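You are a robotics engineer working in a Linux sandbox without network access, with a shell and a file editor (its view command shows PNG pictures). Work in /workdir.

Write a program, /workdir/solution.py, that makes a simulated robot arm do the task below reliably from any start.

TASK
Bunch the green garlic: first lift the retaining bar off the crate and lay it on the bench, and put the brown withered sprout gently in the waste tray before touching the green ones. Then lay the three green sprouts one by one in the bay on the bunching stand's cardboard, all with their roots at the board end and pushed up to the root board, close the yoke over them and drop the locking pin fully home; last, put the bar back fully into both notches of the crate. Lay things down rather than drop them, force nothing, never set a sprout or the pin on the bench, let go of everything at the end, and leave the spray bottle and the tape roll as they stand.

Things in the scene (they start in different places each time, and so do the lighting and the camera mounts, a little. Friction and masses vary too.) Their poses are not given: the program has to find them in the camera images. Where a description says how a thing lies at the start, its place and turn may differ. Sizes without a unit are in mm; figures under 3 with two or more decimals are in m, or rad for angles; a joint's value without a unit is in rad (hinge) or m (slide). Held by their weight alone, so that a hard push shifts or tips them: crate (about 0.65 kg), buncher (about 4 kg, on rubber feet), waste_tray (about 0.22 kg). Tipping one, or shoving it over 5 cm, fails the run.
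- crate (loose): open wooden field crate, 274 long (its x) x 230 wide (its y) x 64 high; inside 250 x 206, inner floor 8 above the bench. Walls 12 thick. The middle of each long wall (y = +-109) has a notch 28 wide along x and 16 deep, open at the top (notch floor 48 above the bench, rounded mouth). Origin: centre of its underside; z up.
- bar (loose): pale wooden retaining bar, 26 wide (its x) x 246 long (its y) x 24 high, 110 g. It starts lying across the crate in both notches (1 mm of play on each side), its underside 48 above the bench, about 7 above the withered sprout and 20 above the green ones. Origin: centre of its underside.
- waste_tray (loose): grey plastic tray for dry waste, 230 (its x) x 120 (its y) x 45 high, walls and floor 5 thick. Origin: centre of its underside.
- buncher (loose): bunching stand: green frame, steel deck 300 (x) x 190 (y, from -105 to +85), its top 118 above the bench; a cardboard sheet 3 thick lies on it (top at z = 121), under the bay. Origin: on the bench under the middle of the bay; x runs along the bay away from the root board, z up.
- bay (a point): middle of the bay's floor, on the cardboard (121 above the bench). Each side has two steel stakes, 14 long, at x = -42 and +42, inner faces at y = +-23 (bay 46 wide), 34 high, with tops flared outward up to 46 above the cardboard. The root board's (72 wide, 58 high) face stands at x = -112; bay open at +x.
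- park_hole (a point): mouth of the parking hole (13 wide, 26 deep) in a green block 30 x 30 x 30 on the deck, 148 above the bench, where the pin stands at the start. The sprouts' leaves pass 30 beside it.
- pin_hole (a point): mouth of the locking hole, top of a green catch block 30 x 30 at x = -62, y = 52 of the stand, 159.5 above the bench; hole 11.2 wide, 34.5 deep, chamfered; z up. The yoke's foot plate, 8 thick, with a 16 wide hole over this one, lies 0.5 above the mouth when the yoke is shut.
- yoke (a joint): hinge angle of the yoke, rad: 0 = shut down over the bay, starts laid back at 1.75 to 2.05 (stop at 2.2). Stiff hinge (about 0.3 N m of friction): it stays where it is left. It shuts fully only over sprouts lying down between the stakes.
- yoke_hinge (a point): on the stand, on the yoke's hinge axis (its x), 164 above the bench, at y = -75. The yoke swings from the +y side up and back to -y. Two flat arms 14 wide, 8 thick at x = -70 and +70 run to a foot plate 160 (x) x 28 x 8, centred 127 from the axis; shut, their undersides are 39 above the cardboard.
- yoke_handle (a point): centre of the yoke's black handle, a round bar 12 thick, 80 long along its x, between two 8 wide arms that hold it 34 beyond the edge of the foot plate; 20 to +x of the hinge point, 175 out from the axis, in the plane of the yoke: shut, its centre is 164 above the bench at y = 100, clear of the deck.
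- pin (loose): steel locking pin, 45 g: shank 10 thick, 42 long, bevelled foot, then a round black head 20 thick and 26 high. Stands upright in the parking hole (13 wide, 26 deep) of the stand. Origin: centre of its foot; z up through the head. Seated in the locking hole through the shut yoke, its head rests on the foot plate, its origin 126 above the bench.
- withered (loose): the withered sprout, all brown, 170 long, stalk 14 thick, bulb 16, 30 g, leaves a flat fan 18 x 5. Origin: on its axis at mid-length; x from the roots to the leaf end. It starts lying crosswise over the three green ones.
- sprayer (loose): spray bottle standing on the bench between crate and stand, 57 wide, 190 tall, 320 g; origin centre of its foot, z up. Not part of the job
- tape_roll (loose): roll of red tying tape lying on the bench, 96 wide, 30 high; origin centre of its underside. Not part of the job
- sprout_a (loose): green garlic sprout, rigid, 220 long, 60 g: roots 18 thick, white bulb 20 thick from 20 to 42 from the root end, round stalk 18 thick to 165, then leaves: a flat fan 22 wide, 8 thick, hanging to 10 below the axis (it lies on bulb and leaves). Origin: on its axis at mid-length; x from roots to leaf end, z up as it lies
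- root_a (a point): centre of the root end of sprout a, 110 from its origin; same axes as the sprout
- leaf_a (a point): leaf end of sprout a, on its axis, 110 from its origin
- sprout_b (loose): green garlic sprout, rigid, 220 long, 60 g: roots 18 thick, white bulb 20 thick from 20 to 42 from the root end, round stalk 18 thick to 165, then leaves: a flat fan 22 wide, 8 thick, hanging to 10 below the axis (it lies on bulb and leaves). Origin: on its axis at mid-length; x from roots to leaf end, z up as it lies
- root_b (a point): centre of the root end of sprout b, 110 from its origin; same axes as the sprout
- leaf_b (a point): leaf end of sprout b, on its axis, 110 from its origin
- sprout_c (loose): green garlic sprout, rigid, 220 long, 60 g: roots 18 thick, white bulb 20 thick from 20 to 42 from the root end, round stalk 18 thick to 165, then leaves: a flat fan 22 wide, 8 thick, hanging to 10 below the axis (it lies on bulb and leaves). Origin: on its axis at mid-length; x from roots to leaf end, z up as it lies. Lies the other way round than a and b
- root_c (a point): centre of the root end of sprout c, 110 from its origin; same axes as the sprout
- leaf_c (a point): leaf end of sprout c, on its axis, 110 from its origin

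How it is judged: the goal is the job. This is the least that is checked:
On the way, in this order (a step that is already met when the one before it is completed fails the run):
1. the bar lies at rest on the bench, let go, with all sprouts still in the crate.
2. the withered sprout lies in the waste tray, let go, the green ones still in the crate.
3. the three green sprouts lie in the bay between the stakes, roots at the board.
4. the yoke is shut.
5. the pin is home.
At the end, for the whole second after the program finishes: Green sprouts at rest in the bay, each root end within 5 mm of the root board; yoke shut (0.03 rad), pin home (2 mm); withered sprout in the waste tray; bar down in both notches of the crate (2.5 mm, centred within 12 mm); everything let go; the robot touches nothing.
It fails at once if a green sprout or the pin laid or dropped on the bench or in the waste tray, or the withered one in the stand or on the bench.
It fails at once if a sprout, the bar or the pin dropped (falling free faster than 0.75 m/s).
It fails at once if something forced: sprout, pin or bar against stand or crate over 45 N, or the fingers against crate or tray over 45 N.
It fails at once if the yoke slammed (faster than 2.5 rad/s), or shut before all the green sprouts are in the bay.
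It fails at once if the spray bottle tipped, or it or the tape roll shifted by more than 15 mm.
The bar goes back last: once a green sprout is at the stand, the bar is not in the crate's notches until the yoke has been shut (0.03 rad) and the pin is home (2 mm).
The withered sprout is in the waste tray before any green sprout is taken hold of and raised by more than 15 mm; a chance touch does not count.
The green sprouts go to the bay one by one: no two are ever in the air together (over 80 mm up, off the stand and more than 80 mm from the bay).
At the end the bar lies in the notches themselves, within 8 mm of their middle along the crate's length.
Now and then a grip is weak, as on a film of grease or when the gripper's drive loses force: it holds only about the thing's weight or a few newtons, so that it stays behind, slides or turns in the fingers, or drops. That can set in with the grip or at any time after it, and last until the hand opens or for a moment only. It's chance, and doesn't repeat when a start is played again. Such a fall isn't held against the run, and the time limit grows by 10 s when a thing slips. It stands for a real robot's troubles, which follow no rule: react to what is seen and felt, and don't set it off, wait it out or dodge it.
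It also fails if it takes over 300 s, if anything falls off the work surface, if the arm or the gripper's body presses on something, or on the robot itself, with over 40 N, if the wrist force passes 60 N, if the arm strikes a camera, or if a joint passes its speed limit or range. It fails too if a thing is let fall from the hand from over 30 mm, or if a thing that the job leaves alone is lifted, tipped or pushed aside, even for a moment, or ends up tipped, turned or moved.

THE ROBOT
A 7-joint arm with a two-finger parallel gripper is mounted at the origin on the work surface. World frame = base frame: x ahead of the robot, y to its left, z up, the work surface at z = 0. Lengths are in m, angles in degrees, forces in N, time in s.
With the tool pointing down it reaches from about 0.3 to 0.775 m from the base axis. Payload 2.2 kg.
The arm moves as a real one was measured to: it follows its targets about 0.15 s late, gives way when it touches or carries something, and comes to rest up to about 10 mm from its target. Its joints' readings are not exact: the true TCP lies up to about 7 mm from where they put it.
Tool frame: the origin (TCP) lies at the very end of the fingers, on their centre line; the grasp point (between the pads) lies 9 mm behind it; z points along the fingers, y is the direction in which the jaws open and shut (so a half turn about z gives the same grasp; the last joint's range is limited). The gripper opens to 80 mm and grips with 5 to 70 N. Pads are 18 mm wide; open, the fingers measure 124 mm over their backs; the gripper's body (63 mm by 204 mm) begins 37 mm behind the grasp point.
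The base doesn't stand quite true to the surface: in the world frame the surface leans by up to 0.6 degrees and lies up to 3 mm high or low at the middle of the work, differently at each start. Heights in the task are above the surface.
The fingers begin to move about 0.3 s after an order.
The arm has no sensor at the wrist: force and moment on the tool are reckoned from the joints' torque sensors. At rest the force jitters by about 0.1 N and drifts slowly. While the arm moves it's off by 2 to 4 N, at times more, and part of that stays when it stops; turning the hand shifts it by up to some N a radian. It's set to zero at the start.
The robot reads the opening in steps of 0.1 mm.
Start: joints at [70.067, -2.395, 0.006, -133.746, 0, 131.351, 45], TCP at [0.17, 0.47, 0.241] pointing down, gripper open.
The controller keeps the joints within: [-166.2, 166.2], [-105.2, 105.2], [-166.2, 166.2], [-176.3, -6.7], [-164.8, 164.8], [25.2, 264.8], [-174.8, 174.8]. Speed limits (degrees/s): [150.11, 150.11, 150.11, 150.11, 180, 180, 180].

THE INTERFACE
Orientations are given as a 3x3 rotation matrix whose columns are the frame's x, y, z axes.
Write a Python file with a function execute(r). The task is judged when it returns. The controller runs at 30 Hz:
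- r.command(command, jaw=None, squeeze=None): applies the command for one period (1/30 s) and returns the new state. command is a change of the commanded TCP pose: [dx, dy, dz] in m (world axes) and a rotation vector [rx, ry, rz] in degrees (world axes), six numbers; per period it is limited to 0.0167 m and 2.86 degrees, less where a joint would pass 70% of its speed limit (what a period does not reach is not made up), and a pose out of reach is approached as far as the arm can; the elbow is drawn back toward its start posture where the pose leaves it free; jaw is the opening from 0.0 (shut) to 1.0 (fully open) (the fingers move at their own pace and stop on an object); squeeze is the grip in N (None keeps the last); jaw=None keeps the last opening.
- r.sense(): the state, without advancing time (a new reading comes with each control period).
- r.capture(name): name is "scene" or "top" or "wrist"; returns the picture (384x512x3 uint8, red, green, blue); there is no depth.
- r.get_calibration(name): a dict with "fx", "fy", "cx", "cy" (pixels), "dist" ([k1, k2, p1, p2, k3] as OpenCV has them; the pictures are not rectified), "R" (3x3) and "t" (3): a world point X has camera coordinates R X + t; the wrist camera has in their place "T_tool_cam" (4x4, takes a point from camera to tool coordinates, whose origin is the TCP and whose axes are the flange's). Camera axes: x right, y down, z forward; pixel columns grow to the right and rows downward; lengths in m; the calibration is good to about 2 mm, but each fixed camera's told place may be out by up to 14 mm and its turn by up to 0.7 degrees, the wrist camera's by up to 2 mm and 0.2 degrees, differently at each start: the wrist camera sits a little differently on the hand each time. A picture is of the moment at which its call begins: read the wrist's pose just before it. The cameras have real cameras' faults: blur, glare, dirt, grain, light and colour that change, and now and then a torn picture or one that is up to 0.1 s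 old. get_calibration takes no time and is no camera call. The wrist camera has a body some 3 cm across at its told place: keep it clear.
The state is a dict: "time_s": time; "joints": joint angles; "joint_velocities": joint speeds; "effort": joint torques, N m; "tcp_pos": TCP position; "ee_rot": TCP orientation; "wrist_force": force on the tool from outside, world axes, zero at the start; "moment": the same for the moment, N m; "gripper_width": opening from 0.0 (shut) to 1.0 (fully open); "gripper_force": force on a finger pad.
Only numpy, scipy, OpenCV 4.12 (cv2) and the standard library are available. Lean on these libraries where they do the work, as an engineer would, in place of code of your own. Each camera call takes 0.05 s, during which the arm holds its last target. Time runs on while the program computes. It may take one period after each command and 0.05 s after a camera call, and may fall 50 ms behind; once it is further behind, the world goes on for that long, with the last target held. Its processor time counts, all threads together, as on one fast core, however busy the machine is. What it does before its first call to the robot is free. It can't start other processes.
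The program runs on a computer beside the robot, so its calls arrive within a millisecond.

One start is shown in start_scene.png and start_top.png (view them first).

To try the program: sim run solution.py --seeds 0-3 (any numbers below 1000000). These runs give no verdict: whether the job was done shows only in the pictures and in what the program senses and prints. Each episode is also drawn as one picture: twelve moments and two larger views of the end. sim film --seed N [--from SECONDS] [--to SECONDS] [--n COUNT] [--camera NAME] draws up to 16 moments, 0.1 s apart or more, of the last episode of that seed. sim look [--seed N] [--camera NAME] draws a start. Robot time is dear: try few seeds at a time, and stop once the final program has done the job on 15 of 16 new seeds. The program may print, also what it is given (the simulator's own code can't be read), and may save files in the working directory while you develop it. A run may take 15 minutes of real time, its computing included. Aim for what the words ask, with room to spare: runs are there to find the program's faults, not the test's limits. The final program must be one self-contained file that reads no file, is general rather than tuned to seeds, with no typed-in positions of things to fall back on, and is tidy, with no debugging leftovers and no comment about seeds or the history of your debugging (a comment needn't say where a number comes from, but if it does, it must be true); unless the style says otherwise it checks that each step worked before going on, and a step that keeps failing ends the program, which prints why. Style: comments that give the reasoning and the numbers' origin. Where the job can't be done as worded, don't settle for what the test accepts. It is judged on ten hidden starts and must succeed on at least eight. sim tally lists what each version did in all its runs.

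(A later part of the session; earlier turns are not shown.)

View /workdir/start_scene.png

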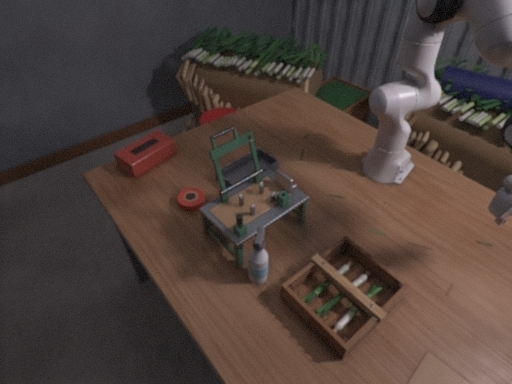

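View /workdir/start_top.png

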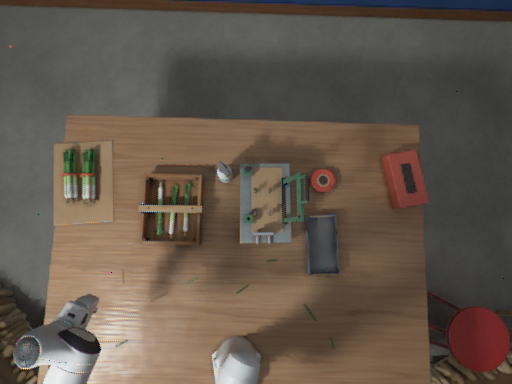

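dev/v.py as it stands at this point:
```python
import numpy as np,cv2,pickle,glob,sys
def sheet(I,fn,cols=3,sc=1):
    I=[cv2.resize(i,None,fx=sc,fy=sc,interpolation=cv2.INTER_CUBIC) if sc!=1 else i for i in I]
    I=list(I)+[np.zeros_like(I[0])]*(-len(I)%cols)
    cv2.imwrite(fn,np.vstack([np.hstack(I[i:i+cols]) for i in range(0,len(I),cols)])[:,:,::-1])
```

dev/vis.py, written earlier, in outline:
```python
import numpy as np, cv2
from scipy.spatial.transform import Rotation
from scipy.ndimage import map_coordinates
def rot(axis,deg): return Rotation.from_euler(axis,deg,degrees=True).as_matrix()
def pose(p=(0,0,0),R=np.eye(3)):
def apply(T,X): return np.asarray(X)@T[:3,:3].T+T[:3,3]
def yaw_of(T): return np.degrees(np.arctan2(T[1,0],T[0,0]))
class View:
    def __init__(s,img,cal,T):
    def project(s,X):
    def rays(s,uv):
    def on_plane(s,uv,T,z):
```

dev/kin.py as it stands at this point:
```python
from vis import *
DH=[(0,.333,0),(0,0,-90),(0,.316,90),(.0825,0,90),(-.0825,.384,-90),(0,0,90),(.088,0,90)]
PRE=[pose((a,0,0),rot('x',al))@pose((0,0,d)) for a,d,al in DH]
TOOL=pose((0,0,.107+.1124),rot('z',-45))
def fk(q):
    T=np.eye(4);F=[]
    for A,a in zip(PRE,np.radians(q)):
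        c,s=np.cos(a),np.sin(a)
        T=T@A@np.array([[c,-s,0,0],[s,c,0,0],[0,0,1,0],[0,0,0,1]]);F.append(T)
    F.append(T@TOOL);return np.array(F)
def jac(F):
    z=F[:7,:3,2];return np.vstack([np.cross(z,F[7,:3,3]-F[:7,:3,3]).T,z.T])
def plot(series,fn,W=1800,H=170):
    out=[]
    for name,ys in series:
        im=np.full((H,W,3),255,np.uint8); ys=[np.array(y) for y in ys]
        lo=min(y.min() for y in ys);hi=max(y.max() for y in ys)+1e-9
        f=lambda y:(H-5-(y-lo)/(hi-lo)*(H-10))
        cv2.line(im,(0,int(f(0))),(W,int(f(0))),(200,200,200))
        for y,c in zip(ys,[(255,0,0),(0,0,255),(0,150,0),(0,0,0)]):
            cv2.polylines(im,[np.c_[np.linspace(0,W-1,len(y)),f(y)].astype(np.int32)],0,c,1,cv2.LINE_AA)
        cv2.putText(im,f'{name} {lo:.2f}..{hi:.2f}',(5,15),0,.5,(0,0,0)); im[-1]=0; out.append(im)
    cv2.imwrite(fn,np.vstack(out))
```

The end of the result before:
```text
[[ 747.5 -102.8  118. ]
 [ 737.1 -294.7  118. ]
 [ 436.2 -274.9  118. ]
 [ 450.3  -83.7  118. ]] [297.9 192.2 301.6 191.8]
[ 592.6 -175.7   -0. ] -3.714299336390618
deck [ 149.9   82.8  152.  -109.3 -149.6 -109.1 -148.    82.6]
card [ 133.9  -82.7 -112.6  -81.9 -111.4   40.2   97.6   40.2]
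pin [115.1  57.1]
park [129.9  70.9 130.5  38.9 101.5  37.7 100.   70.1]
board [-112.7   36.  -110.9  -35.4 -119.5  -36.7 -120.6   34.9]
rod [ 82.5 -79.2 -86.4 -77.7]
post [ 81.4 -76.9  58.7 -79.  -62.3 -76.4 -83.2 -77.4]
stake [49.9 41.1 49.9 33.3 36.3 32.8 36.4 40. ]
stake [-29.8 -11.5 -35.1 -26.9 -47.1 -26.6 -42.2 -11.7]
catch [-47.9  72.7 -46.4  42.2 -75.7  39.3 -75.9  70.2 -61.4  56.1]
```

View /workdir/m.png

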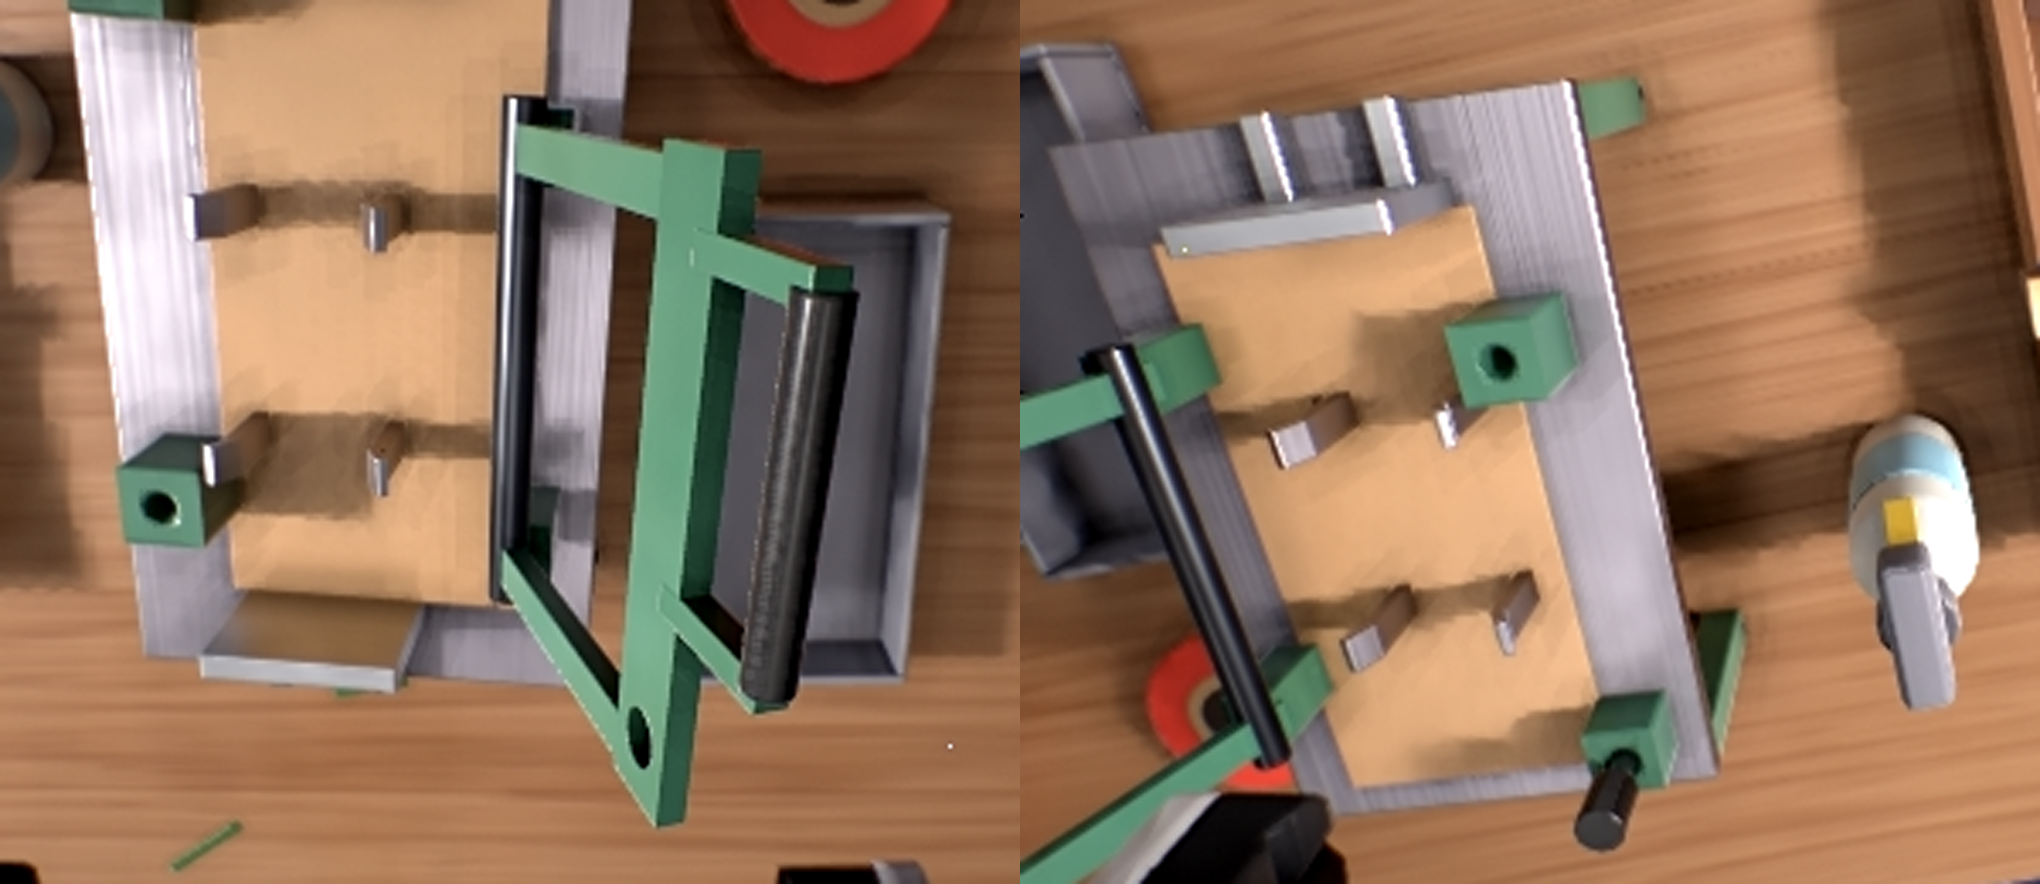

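```bash
cd /workdir/dev; cat > vis.py <<'E'
import cv2
import numpy as np
from numpy.linalg import inv, norm
from scipy.spatial.transform import Rotation

# ---------------------------------------------------------------------------------------
# Geometry. Lengths are in mm and angles in degrees throughout; only Arm talks in metres.
# ---------------------------------------------------------------------------------------

X, Y, Z = np.eye(3)


def turn(vector):
    return Rotation.from_rotvec(vector, degrees=True).as_matrix()


def turn_of(R):
    return Rotation.from_matrix(R).as_rotvec(degrees=True)


def pose(p=(0, 0, 0), R=np.eye(3)):
    T = np.eye(4)
    T[:3, :3], T[:3, 3] = R, p
    return T


def at(x=0.0, y=0.0, z=0.0, yaw=0.0):
    return pose((x, y, z), turn(yaw * Z))


def spin(vector):
    return pose(R=turn(vector))


def apply(T, points):
    return np.asarray(points, float) @ T[:3, :3].T + T[:3, 3]


def unit(v):
    return v / (norm(v, axis=-1, keepdims=True) + 1e-12)


def yaw_of(T):
    return np.degrees(np.arctan2(T[1, 0], T[0, 0]))


def wrap(angle):
    return (angle + 180) % 360 - 180


class Shape:
    """What a thing looks like: points on its edges, and boxes that hide what is behind."""

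    def __init__(self, spacing=5.0):
        self.spacing = spacing
        # One row per edge point: place (3), direction of the edge (3), radius. A radius
        # other than 0 marks the outline of a rod, whose place depends on the viewer.
        self.edges = np.zeros((0, 7))
        self.boxes = []  # (pose, half sizes)

    def line(self, a, b, radius=0.0):
        a, b = np.array(a, float), np.array(b, float)
        n = max(2, int(norm(b - a) / self.spacing))
        points = a + np.outer((np.arange(n) + 0.5) / n, b - a)
        rows = np.c_[points, np.tile([*unit(b - a), radius], (n, 1))]
        self.edges = np.vstack([self.edges, rows])
        return self

    def rim(self, xs, ys, z):
        for x in xs:
            self.line((x, ys[0], z), (x, ys[1], z))
        for y in ys:
            self.line((xs[0], y, z), (xs[1], y, z))
        return self

    def solid(self, *spans):
        spans = np.array(spans, float)
        self.boxes.append((pose(spans.mean(1)), np.ptp(spans, axis=1) / 2))
        return self

    def block(self, xs, ys, zs):
        for x in xs:
            for y in ys:
                self.line((x, y, zs[0]), (x, y, zs[1]))
        return self.rim(xs, ys, zs[0]).rim(xs, ys, zs[1]).solid(xs, ys, zs)

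    def rod(self, a, b, radius):
        """A round rod along one of the axes; its box is the one inscribed in it."""
        pad = 0.7 * radius * np.equal(a, b)
        self.solid(*zip(np.minimum(a, b) - pad, np.maximum(a, b) + pad))
        return self.line(a, b, radius).line(a, b, -radius)

    def ring(self, centre, radius, n=16):
        a = np.arange(n) * 2 * np.pi / n
        out, along = (np.c_[np.cos(b), np.sin(b), 0 * b] for b in (a, a + np.pi / 2))
        self.edges = np.vstack([self.edges, np.c_[centre + radius * out, along, 0 * a]])
        return self

    def placed(self, T):
        new, e = Shape(self.spacing), self.edges
        new.edges = np.c_[apply(T, e[:, :3]), e[:, 3:6] @ T[:3, :3].T, e[:, 6]]
        new.boxes = [(T @ B, half) for B, half in self.boxes]
        return new

    def __add__(self, other):
        new = Shape(self.spacing)
        new.edges, new.boxes = np.vstack([self.edges, other.edges]), self.boxes + other.boxes
        return new


def hidden(points, eye, boxes):
    """Which points have one of the boxes between them and the eye (slab test)."""
    out = np.zeros(len(points), bool)
    for B, half in boxes:
        start = (points - B[:3, 3]) @ B[:3, :3]
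        ray = (eye - points) @ B[:3, :3] + 1e-9
        # The boxes are shrunk a little so that none hides its own front edges.
        a, b = (-(half - 0.3) - start) / ray, ((half - 0.3) - start) / ray
        enter, leave = np.minimum(a, b).max(1), np.maximum(a, b).min(1)
        out |= (enter < leave) & (leave > 0) & (enter < 1)
    return out


def sample(image, uv):
    uv = np.asarray(uv, np.float32)
    found = cv2.remap(image, uv.reshape(len(uv), -1, 2), None, cv2.INTER_LINEAR)
    return found.reshape(uv.shape[:-1] + image.shape[2:])


class View:
    """A picture with the camera's pose, its edge strengths and its colours."""

    def __init__(self, picture, lens, T, boxes=()):
        self.picture, self.T, self.eye, self.boxes = picture, T, T[:3, 3], list(boxes)
        self.K = np.array([[lens["fx"], 0, lens["cx"]], [0, lens["fy"], lens["cy"]], [0, 0, 1]])
        self.dist = np.array(lens["dist"], float)
        self.rgb = cv2.GaussianBlur(picture.astype(np.float32), (0, 0), 0.8)
        # Brightness and two colour differences, the latter smoothed more (they are noisier).
        mix = np.float32([[1 / 3, 1 / 3, 1 / 3], [1.5, -1.5, 0], [0.6, 0.6, -1.2]])
        planes = cv2.transform(self.rgb, mix)
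        planes[..., 1:] = cv2.GaussianBlur(planes[..., 1:], (0, 0), 1.0)
        # Dividing by the brightness round about lets edges in shadow count as well.
        light = cv2.GaussianBlur(planes[..., 0], (0, 0), 4) + 30
        gx, gy = (cv2.Sobel(planes, -1, *d) for d in ((1, 0), (0, 1)))
        total = np.ones((1, 3), np.float32)
        self.tensor = cv2.merge([cv2.transform(g, total) / light**2
                                 for g in (gx * gx, gx * gy, gy * gy)])
        self.energy = self.tensor[..., 0] + self.tensor[..., 2]
        # Most of a picture is wood grain and noise: that sets what counts as an edge.
        self.grain = max(4 * float(np.median(self.energy[::4, ::4])), 0.02)

    def project(self, points):
        p = (points - self.eye) @ self.T[:3, :3]
        depth = np.maximum(p[..., 2], 1.0)
        # The lens polynomial folds back far outside the picture, hence the clip.
        x, y = np.clip(p[..., 0] / depth, -1.1, 1.1), np.clip(p[..., 1] / depth, -0.9, 0.9)
        k1, k2, p1, p2, k3 = self.dist
        r = x * x + y * y
        gain = 1 + r * (k1 + r * (k2 + r * k3))
        u = x * gain + 2 * p1 * x * y + p2 * (r + 2 * x * x)
        v = y * gain + 2 * p2 * x * y + p1 * (r + 2 * y * y)
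        return np.stack([u, v], -1) * self.K[[0, 1], [0, 1]] + self.K[:2, 2]

    def sees(self, points, boxes=()):
        uv = self.project(points)
        inside = ((uv > 3) & (uv < np.array(self.rgb.shape[1::-1]) - 4)).all(1)
        return inside & ~hidden(points, self.eye, self.boxes + list(boxes))

    def outline(self, shape, T, others=()):
        """The visible edge points of a shape at T, and the edges' normals in the picture."""
        shape = shape.placed(T)
        points, along, radius = shape.edges[:, :3], shape.edges[:, 3:6], shape.edges[:, 6:]
        points = points + radius * unit(np.cross(along, self.eye - points))
        keep = self.sees(points, shape.boxes + list(others))
        points, along = points[keep], along[keep]
        tangent = unit(self.project(points + along) - self.project(points))
        return points, tangent[:, ::-1] * [1, -1]

    def edge_field(self, blur):
        """Edge strength (0..1) times (cos 2a, sin 2a), a being the gradient's direction."""
        xx, xy, yy = cv2.split(self.tensor)
        field = cv2.merge([xx - yy, 2 * xy]) / (self.energy + self.grain)[..., None]
        # Taking off the wide mean cancels the wood grain, which all runs one way.
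        return cv2.GaussianBlur(field, (0, 0), blur) - cv2.blur(field, (25, 25))

    def nearest_edges(self, uv, normal, reach):
        """Offset (pixels along the normal) and weight of the best edge within reach."""
        steps = np.arange(-reach - 0.5, reach + 0.6, 0.5)
        t = sample(self.tensor, uv[:, None] + steps[:, None] * normal[:, None])
        nx, ny = normal[:, :1], normal[:, 1:]
        across = np.maximum(t[..., 0] * nx * nx + 2 * t[..., 1] * nx * ny + t[..., 2] * ny * ny, 0)
        worth = (across / (t[..., 0] + t[..., 2] + self.grain)) ** 2
        peak = (across[:, 1:-1] >= across[:, :-2]) & (across[:, 1:-1] > across[:, 2:])
        merit = peak * worth[:, 1:-1] * np.exp(-((steps[1:-1] / reach) ** 2))
        rows, best = np.arange(len(uv)), merit.argmax(1) + 1
        # The peak is placed between whole pixels by a parabola one pixel to each side.
        left, mid, right = (np.sqrt(across[rows, np.clip(best + k, 0, len(steps) - 1)])
                            for k in (-2, 0, 2))
        shift = np.clip(0.5 * (left - right) / np.minimum(left - 2 * mid + right, -1e-6), -0.5, 0.5)
        return steps[best] + shift, worth[rows, best] * (merit.max(1) > 0)


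def fit(views, shape, T, slack, reaches=(5, 4, 3, 2, 2), others=()):
    """Pull a shape onto the pictures' edges, by robust least squares.

    slack: how far the start T may be out (3 lengths, 3 angles, in the shape's own axes).
    Returns the pose and the share (0..1) of the visible outline that lies on an edge.
    """
    start, x, quality = T, np.zeros(6), 0.0
    slack = np.maximum(slack, 1e-3)
    for reach in reaches:
        found = []
        for view in views:
            points, normal = view.outline(shape, T, others)
            if len(points) == 0:
                continue
            uv = view.project(points)
            arm = points - T[:3, 3]
            moves = [*T[:3, :3].T] + [np.radians(np.cross(a, arm)) for a in T[:3, :3].T]
            slope = [((view.project(points + 0.1 * m) - uv) * normal).sum(1) / 0.1 for m in moves]
            found.append(np.column_stack([*slope, *view.nearest_edges(uv, normal, reach)]))
        if sum(map(len, found)) < 8:
            return start, 0.0
        found = np.vstack(found)
        slope, offset, worth = found[:, :6], found[:, 6], found[:, 7]
        step = np.zeros(6)
        for scale in (reach, reach / 2, reach / 4, reach / 4):
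            weight = worth / (1 + ((offset - slope @ step) / scale) ** 2) ** 1.5
            step = np.linalg.solve((slope.T * weight) @ slope + np.diag(slack**-2.0),
                                   (slope.T * weight) @ offset - x / slack**2)
        x = x + step
        T = start @ pose(x[:3], turn(x[3:]))
        quality = np.mean(worth * np.exp(-(((offset - slope @ step) / 1.2) ** 2)))
    return T, float(quality)


def search(view, shape, T, span, step, yaws, tints=(), others=(), count=1):
    """Slide and turn a shape about T (span: half widths along T's x and y); best poses first.

    tints: (colour map, points of the shape that should show that colour, weight).
    The picture is laid flat onto the plane of each height, where a slide is a plain shift.
    """
    n = np.ceil(np.array(span) / step).astype(int)
    margin = int(norm(shape.edges[:, :2], axis=1).max() / step) + 10
    gx, gy = (np.arange(-k - margin, k + margin + 1) * step for k in n)
    grid = np.stack(np.broadcast_arrays(gx[:, None], gy[None], 0.0), -1)
    pixel = norm(view.eye - T[:3, 3]) / view.K[0, 0]
    field = view.edge_field(max(0.7, 0.8 * step / pixel))
    maps = [*cv2.split(field)] + [tint[0] for tint in tints]
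    planes, flat, found = {}, {}, []

    def window(index, point):
        level = round(point[2] / 6) * 6
        if level not in planes:
            planes[level] = view.project(apply(T, grid + level * Z)).astype(np.float32)
        if (index, level) not in flat:
            flat[index, level] = sample(maps[index], planes[level])
        i, j = np.round(point[:2] / step).astype(int) + margin
        return flat[index, level][i:i + 2 * n[0] + 1, j:j + 2 * n[1] + 1]

    for yaw in yaws:
        points, normal = view.outline(shape, T @ at(yaw=yaw), others)
        every = len(points) // 150 + 1
        points, normal = apply(inv(T), points[::every]), normal[::every]
        score = np.zeros(2 * n + 1, np.float32)
        for point, (nx, ny) in zip(points, normal.astype(np.float32)):
            score += (nx * nx - ny * ny) * window(0, point) + 2 * nx * ny * window(1, point)
        score /= max(len(points), 1)
        for index, (_, spots, weight) in enumerate(tints, 2):
            for point in apply(at(yaw=yaw), spots):
                score += weight / len(spots) * window(index, point)
        i, j = np.unravel_index(score.argmax(), score.shape)
        found.append((float(score[i, j]), T @ at((i - n[0]) * step, (j - n[1]) * step, 0, yaw)))
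    return sorted(found, key=lambda f: -f[0])[:count]


def stand_shape():
    s = Shape(6).rim((-150, 150), (-105, 85), 118).solid((-150, 150), (-105, 85), (112, 118))
    s.rim((-112, 133), (-78, 44), 121)
    s.spacing = 4
    s.block((-120, -112), (-36, 36), (121, 179))
    s.block((-77, -47), (37, 67), (118, 159.5))
    s.block((100, 130), (42, 72), (118, 148))
    s.rod((-85, -75, 164), (85, -75, 164), 6)
    for x in (-70, 70):
        s.solid((x - 11, x + 11), (-87, -70), (118, 160))
    for x in (-42, 42):
        for y in (-28, 28):
            s.solid((x - 7, x + 7), (y - 5, y + 5), (121, 167))
    return s


def yoke_shape():
    s = Shape(5).block((-80, 80), (113, 141), (-4, 4)).rod((-20, 175, 0), (60, 175, 0), 6)
    for x in (-70, 70):
        s.block((x - 7, x + 7), (8, 113), (-4, 4))
    for x in (-24, 64):
        s.block((x - 4, x + 4), (141, 179), (-4, 4))
    return s


def crate_shape():
    s = Shape(6)
    for side in (-1, 1):
        s.solid((side * 125, side * 137), (-115, 115), (0, 64))
        s.solid((-137, 137), (side * 103, side * 115), (0, 48))
        s.line((side * 125, -90, 64), (side * 125, 90, 64))
        s.line((side * 137, -115, 64), (side * 137, 115, 64))
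        for end in (-1, 1):
            s.solid((end * 14, end * 137), (side * 103, side * 115), (48, 64))
            s.line((end * 20, side * 103, 64), (end * 112, side * 103, 64))
            s.line((end * 20, side * 115, 64), (end * 137, side * 115, 64))
    return s.rim((-125, 125), (-103, 103), 8)


STAND, YOKE, CRATE = stand_shape(), yoke_shape(), crate_shape()
BAR = Shape(5).block((-13, 13), (-123, 123), (0, 24))
TRAY = Shape(6).rim((-115, 115), (-60, 60), 45).rim((-110, 110), (-55, 55), 45)
PIN = Shape(2).rod((0, 0, 2), (0, 0, 42), 5).rod((0, 0, 42), (0, 0, 68), 10).ring((0, 0, 68), 10)
E
cat > dv.py <<'E'
from v import *
import importlib,sys
def mk(V,cal,n,st,img):
    c=cal[n]
    if n=='wrist':
        C=np.array(c['T_tool_cam']);T=V.pose(st['tcp_pos']*1e3,st['ee_rot'])@V.pose(C[:3,3]*1e3,C[:3,:3])
    else: T=np.linalg.inv(V.pose(c['t']*1e3,c['R']))
    return V.View(img,c,T)
def draw(v,items,sc=2):
    im=cv2.resize(v.picture,None,fx=sc,fy=sc,interpolation=cv2.INTER_CUBIC)
    for (s,T),c in zip(items,[(255,0,255),(0,255,255),(255,255,0),(255,0,0),(0,0,255),(255,255,255)]*5):
        p,_=v.outline(s,T)
        for u in (v.project(p)+.5)*sc-.5: cv2.circle(im,tuple((u*16).astype(int).tolist()),16,c,-1,cv2.LINE_AA,4)
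    return im
E
cat > a4.py <<'E'
from vis import *; import vis as V
from dv import *
import time
np.set_printoptions(precision=2,suppress=True,linewidth=170)
D=pickle.load(open('d/g2.pkl','rb'));t=time.time(); W=[mk(V,D['cal'],*s) for s in D['shots'] if s[0]=='wrist'];print((time.time()-t)/10)
out=[]
for i in (3,4,5,6,7,8,9):
    v=W[i];t=time.time()
    sc,T=search(v,STAND,at(585,-165),(30,30),2.5,np.arange(-8,1,1.5))[0];t1=time.time()
    T,q=fit([v],STAND,T,[10,10,5,.7,.7,3])
    print(i,round(sc,2),round(q,2),T[:3,3],turn_of(T[:3,:3]),v.grain,t1-t,time.time()-t1,end=' ')
    it=[(STAND,T)]
    Tp,q=fit([v],PIN,T@at(115,57,122),[3,3,0,0,0,0]);print('pin',(inv(T)@Tp)[:3,3],q);it.append((PIN,Tp))
    if i in(7,9):
        r=[fit([v],YOKE,T@at(0,-75,164)@spin(a*X),[0,0,0,3,0,0],(6,4,2)) for a in range(98,124,2)]
        Ty,q=max(r,key=lambda a:a[1]);print(turn_of((inv(T)@Ty)[:3,:3]),q);it.append((YOKE,Ty))
    if i in (3,4,7,9): out.append(draw(v,it))
sheet(out,'../m.png',2)
out=[]
for i in (1,2,3,9):
    v=W[i];S=CRATE+BAR.placed(at(z=48))
    sc,T=search(v,S,at(560,180),(40,40),2.5,np.arange(-8,8,1.5))[0]
    T,q=fit([v],S,T,[10,10,5,.7,.7,3]);print(i,round(sc,2),round(q,2),T[:3,3],turn_of(T[:3,:3]));out.append(draw(v,[(S,T)]))
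sheet(out,'../m2.png',2)
E
python3 a4.py
```

View /workdir/m.png

View /workdir/m2.png

```text
0.010118317604064942
3 0.41 0.56 [ 594.74 -179.53    2.86] [-1.03 -0.69 -3.53] 0.10390254110097885 0.05126070976257324 0.01390695571899414 pin [114.81  55.66 122.  ] 0.6676781743616007
4 0.27 0.51 [ 595.75 -176.57    2.88] [-0.87 -0.69 -3.56] 0.10966982692480087 0.053231239318847656 0.012949228286743164 pin [114.89  57.37 122.  ] 0.48324605260246706
5 0.24 0.46 [ 596.98 -173.      3.42] [-0.74 -0.87 -3.45] 0.0870421901345253 0.05570840835571289 0.011237621307373047 pin [115.  57. 122.] 0.0
6 0.37 0.56 [ 595.58 -178.2     3.58] [-0.75 -0.78 -3.66] 0.1031700074672699 0.05439901351928711 0.013212442398071289 pin [114.71  56.71 122.  ] 0.4203266809412916
7 0.4 0.66 [ 584.55 -177.27   -1.77] [-0.03 -0.27 -3.67] 0.08460041880607605 0.05717062950134277 0.013287544250488281 pin [115.1  56.6 122. ] 0.4322283358016601
[111.76  -0.     0.  ] 0.5279621105577786
8 0.36 0.57 [ 597.69 -177.01    3.37] [-1.17 -0.97 -3.5 ] 0.05235040932893753 0.05709981918334961 0.012865304946899414 pin [114.72  56.2  122.  ] 0.39842555614932235
9 0.34 0.53 [ 598.54 -175.15    4.25] [-0.97 -1.27 -3.5 ] 0.08486581593751907 0.05623316764831543 0.012949705123901367 pin [114.38  56.93 122.  ] 0.4218448246536807
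[112.24  -0.    -0.  ] 0.5879061890312275
1 0.26 0.59 [579.44 196.78   1.25] [-0.94 -1.15  2.7 ]
2 0.32 0.61 [574.84 192.35  -2.32] [-0.67 -0.81  2.27]
3 0.29 0.6 [568.72 191.72  -5.32] [-0.92 -0.63  2.33]
9 0.34 0.61 [572.15 195.21  -3.97] [-1.15 -0.92  2.37]
```

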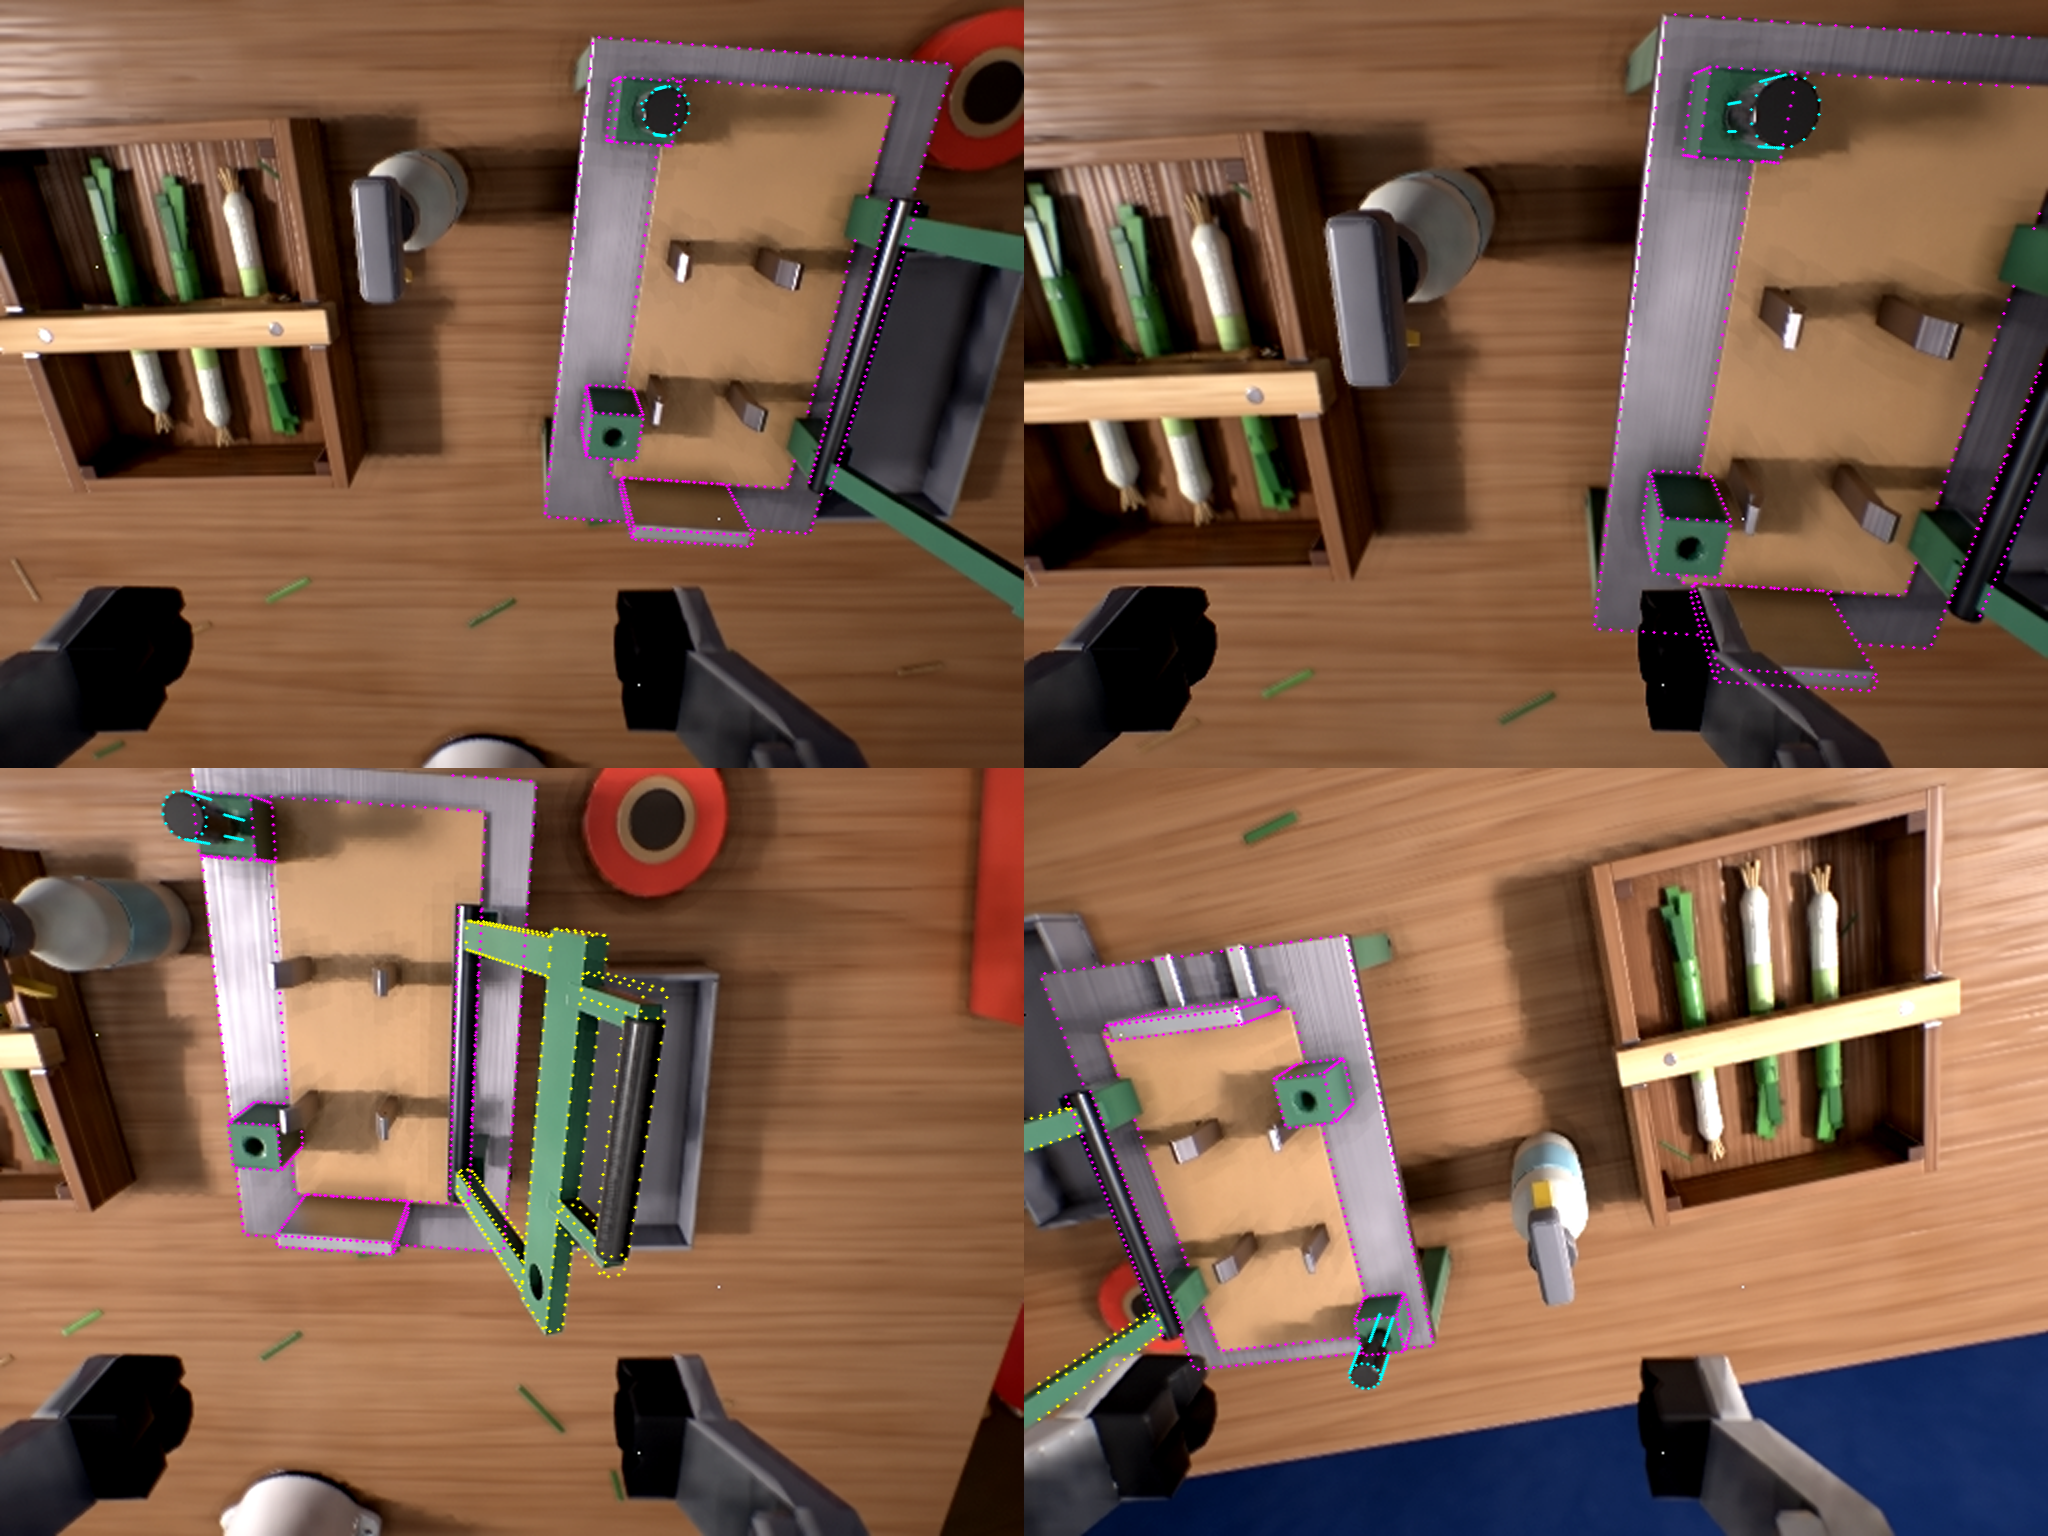

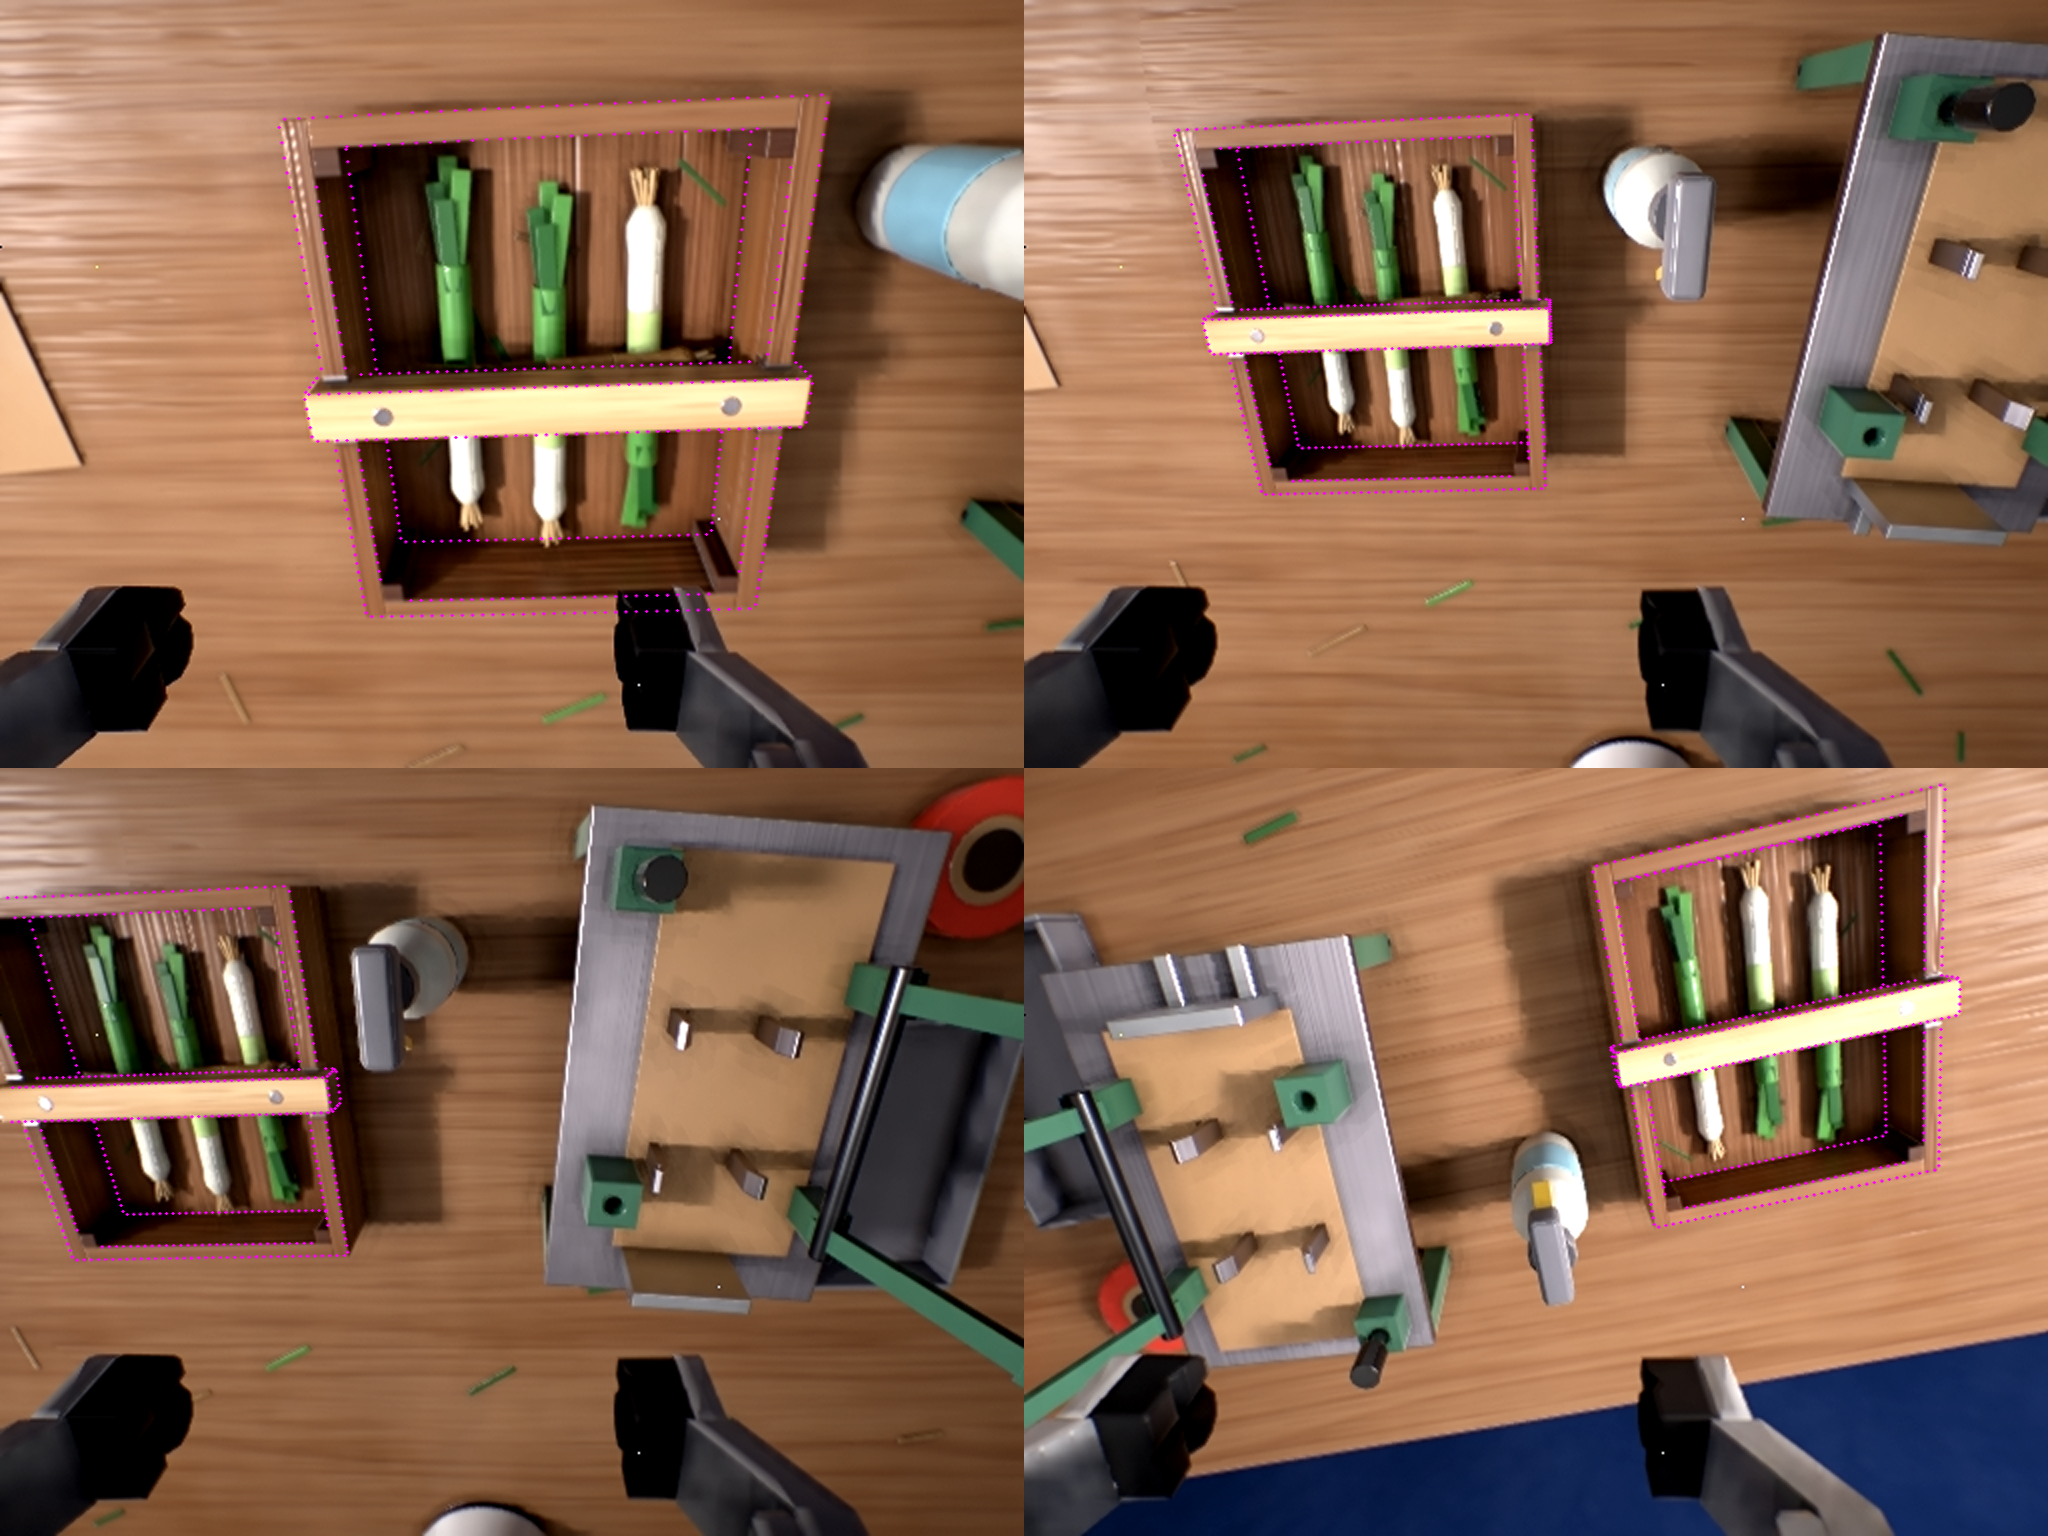

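```bash
cd /workdir/dev; python3 - <<'E'
s=open('vis.py').read()
s=s.replace("""    return T, float(quality)
""","""    return Fit(T, float(quality), (slope.T * weight) @ slope)
""").replace("return start, 0.0","return Fit(start, 0.0, np.zeros((6, 6)))").replace("def fit(","Fit = namedtuple(\"Fit\", \"T quality information\")\n\n\ndef fit(").replace("import cv2\n","from collections import namedtuple\n\nimport cv2\n",1)
s=s.replace("(-112, 133), (-78, 44)","(-112, 133), (-78, 44)")
open('vis.py','w').write(s)
E
cat > a5.py <<'E'
from vis import *; import vis as V
from dv import *
import kin
from scipy.optimize import least_squares
np.set_printoptions(precision=2,suppress=True,linewidth=170)
obs=[];S=[STAND,CRATE+BAR.placed(at(z=48))];G=[at(594,-177,0,-3.5),at(574,194,0,2.5)]
for f,use in (('d/g2.pkl',[(0,(3,4,5,6,7,8,9)),(1,(1,2,3,9))]),(glob.glob('d/g1*')[0],[(0,(5,9)),(1,(2,3,4,10))])):
  D=pickle.load(open(f,'rb'));sh=[s for s in D['shots'] if s[0]=='wrist']
  for o,ii in use:
    for i in ii:
        v=mk(V,D['cal'],*sh[i]);sc,T=search(v,S[o],G[o],(25,25),2.5,np.arange(-2,3,1))[0]
        r=fit([v],S[o],T,[10,10,10,3,3,3],(5,4,3,2,2,2,2));print(o,i,round(r.quality,2),r.T[:3,3],turn_of(r.T[:3,:3]))
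        C=np.zeros((6,6));C=inv(r.information+1e-3*np.eye(6))+np.diag([.3]*3+[.05]*3)**2
        obs.append((o,sh[i][1]['joints'],inv(v.T)@r.T,np.linalg.cholesky(inv(C)).T))
C=D['cal']['wrist']['T_tool_cam'].copy();C[:3,3]*=1e3
def FK(q): T=kin.fk(q)[7].copy();T[:3,3]*=1e3;return T
P=lambda x:pose(x[:3],turn(x[3:]))
def res(x,raw=False):
    out=[]
    for o,q,M,L in obs:
        E=inv(FK(q+x[:7])@C@P(x[7:13])@M)@G[o]@P(x[13+6*o:19+6*o]);e=np.r_[E[:3,3],turn_of(E[:3,:3])];out.append(e if raw else L@e)
    return np.array(out) if raw else np.r_[np.ravel(out),x[:7]/1.,x[7:13]/([1.2]*3+[.12]*3)]
r=least_squares(res,np.zeros(25),loss='soft_l1');print(r.x[:7],r.x[7:13],r.x[13:],r.cost);print(res(r.x,1));print(np.sqrt(np.diag(inv(r.jac.T@r.jac))))
E
python3 a5.py
```

```text
Traceback (most recent call last):
  File "/workdir/dev/a5.py", line 3, in <module>
    import kin
  File "/workdir/dev/kin.py", line 3, in <module>
    PRE=[pose((a,0,0),rot('x',al))@pose((0,0,d)) for a,d,al in DH]
                      ^^^
NameError: name 'rot' is not defined
```

```bash
cd /workdir/dev; sed -i '1a def rot(axis,deg): return Rotation.from_euler(axis,deg,degrees=True).as_matrix()' kin.py; python3 a5.py
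```

```text
0 3 0.56 [ 594.83 -179.8     2.92] [-1.22 -0.74 -3.44]
0 4 0.51 [ 595.85 -176.38    3.1 ] [-1.2 -0.6 -3.1]
0 5 0.47 [ 597.23 -173.38    3.54] [-0.91 -1.03 -3.42]
0 6 0.56 [ 595.76 -178.66    3.55] [-0.99 -0.92 -3.52]
0 7 0.66 [ 584.68 -177.31   -1.73] [-0.04 -0.34 -3.69]
0 8 0.57 [ 597.71 -177.55    3.21] [-1.49 -0.99 -3.51]
0 9 0.52 [ 598.99 -175.84    3.66] [-1.1  -1.4  -3.45]
1 1 0.59 [579.49 196.71   1.29] [-1.1  -1.19  2.73]
1 2 0.62 [574.98 192.17  -2.1 ] [-0.86 -0.9   2.3 ]
1 3 0.6 [568.91 191.48  -5.02] [-1.02 -0.72  2.32]
1 9 0.62 [572.19 195.06  -3.88] [-1.32 -0.98  2.34]
0 5 0.61 [ 594.75 -173.75    3.47] [-0.35 -0.95 -3.54]
0 9 0.54 [ 599.14 -174.54    4.67] [-1.19 -1.08 -3.62]
1 2 0.7 [580.12 201.05   2.6 ] [-0.24 -1.32  2.58]
1 3 0.72 [578.34 203.92   1.8 ] [-0.25 -1.    2.82]
1 4 0.62 [576.17 198.72  -0.16] [-0.66 -1.29  2.44]
1 10 0.54 [570.5  196.76  -4.  ] [-1.09 -1.27  2.34]
[-0.    0.16  0.15 -0.13  1.23 -0.12  1.1 ] [-1.33  0.33  0.    0.08  0.03  0.04] [-4.94 13.2  -2.6   0.11 -0.54 -1.34 -1.3  13.43 -2.37 -0.01 -0.51 -1.45] 32.541127857250515
[[ 0.26  0.38  0.34  0.15 -0.1  -0.12]
 [ 0.52  0.13  0.09  0.22 -0.27 -0.19]
 [-0.5   0.46 -0.61  0.03  0.16  0.3 ]
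 [-0.12 -0.23 -0.06 -0.07  0.05 -0.06]
 [ 0.33 -2.28  0.46 -1.11 -0.09  0.04]
 [-0.22  0.81  0.95  0.32  0.08 -0.03]
 [-0.85  0.55  0.97 -0.01  0.31 -0.09]
 [-0.05  0.08 -0.21  0.24  0.   -0.1 ]
 [ 0.4  -0.36  0.7  -0.23 -0.11  0.01]
 [ 0.29 -0.61  0.73 -0.16 -0.03  0.  ]
 [-0.05  0.02  0.59  0.1  -0.02  0.  ]
 [-0.77 -1.39 -1.15 -0.65  0.13  0.07]
 [-0.1  -0.15 -0.04  0.1   0.08  0.15]
 [-0.19 -0.07 -0.6  -0.47  0.1   0.02]
 [ 0.11 -0.06 -0.03 -0.35 -0.14  0.01]
 [-0.1  -0.12  0.21 -0.24  0.18  0.04]
 [-0.67 -0.65  1.34  0.02  0.35  0.09]]
[ 1.    0.15  0.13  0.14  0.07  0.11  0.16  0.46  0.58  1.11  0.05  0.07  0.12  2.43 10.6   1.85  0.12  0.14  1.02  3.3  10.27  1.91  0.12  0.12  1.02]
```

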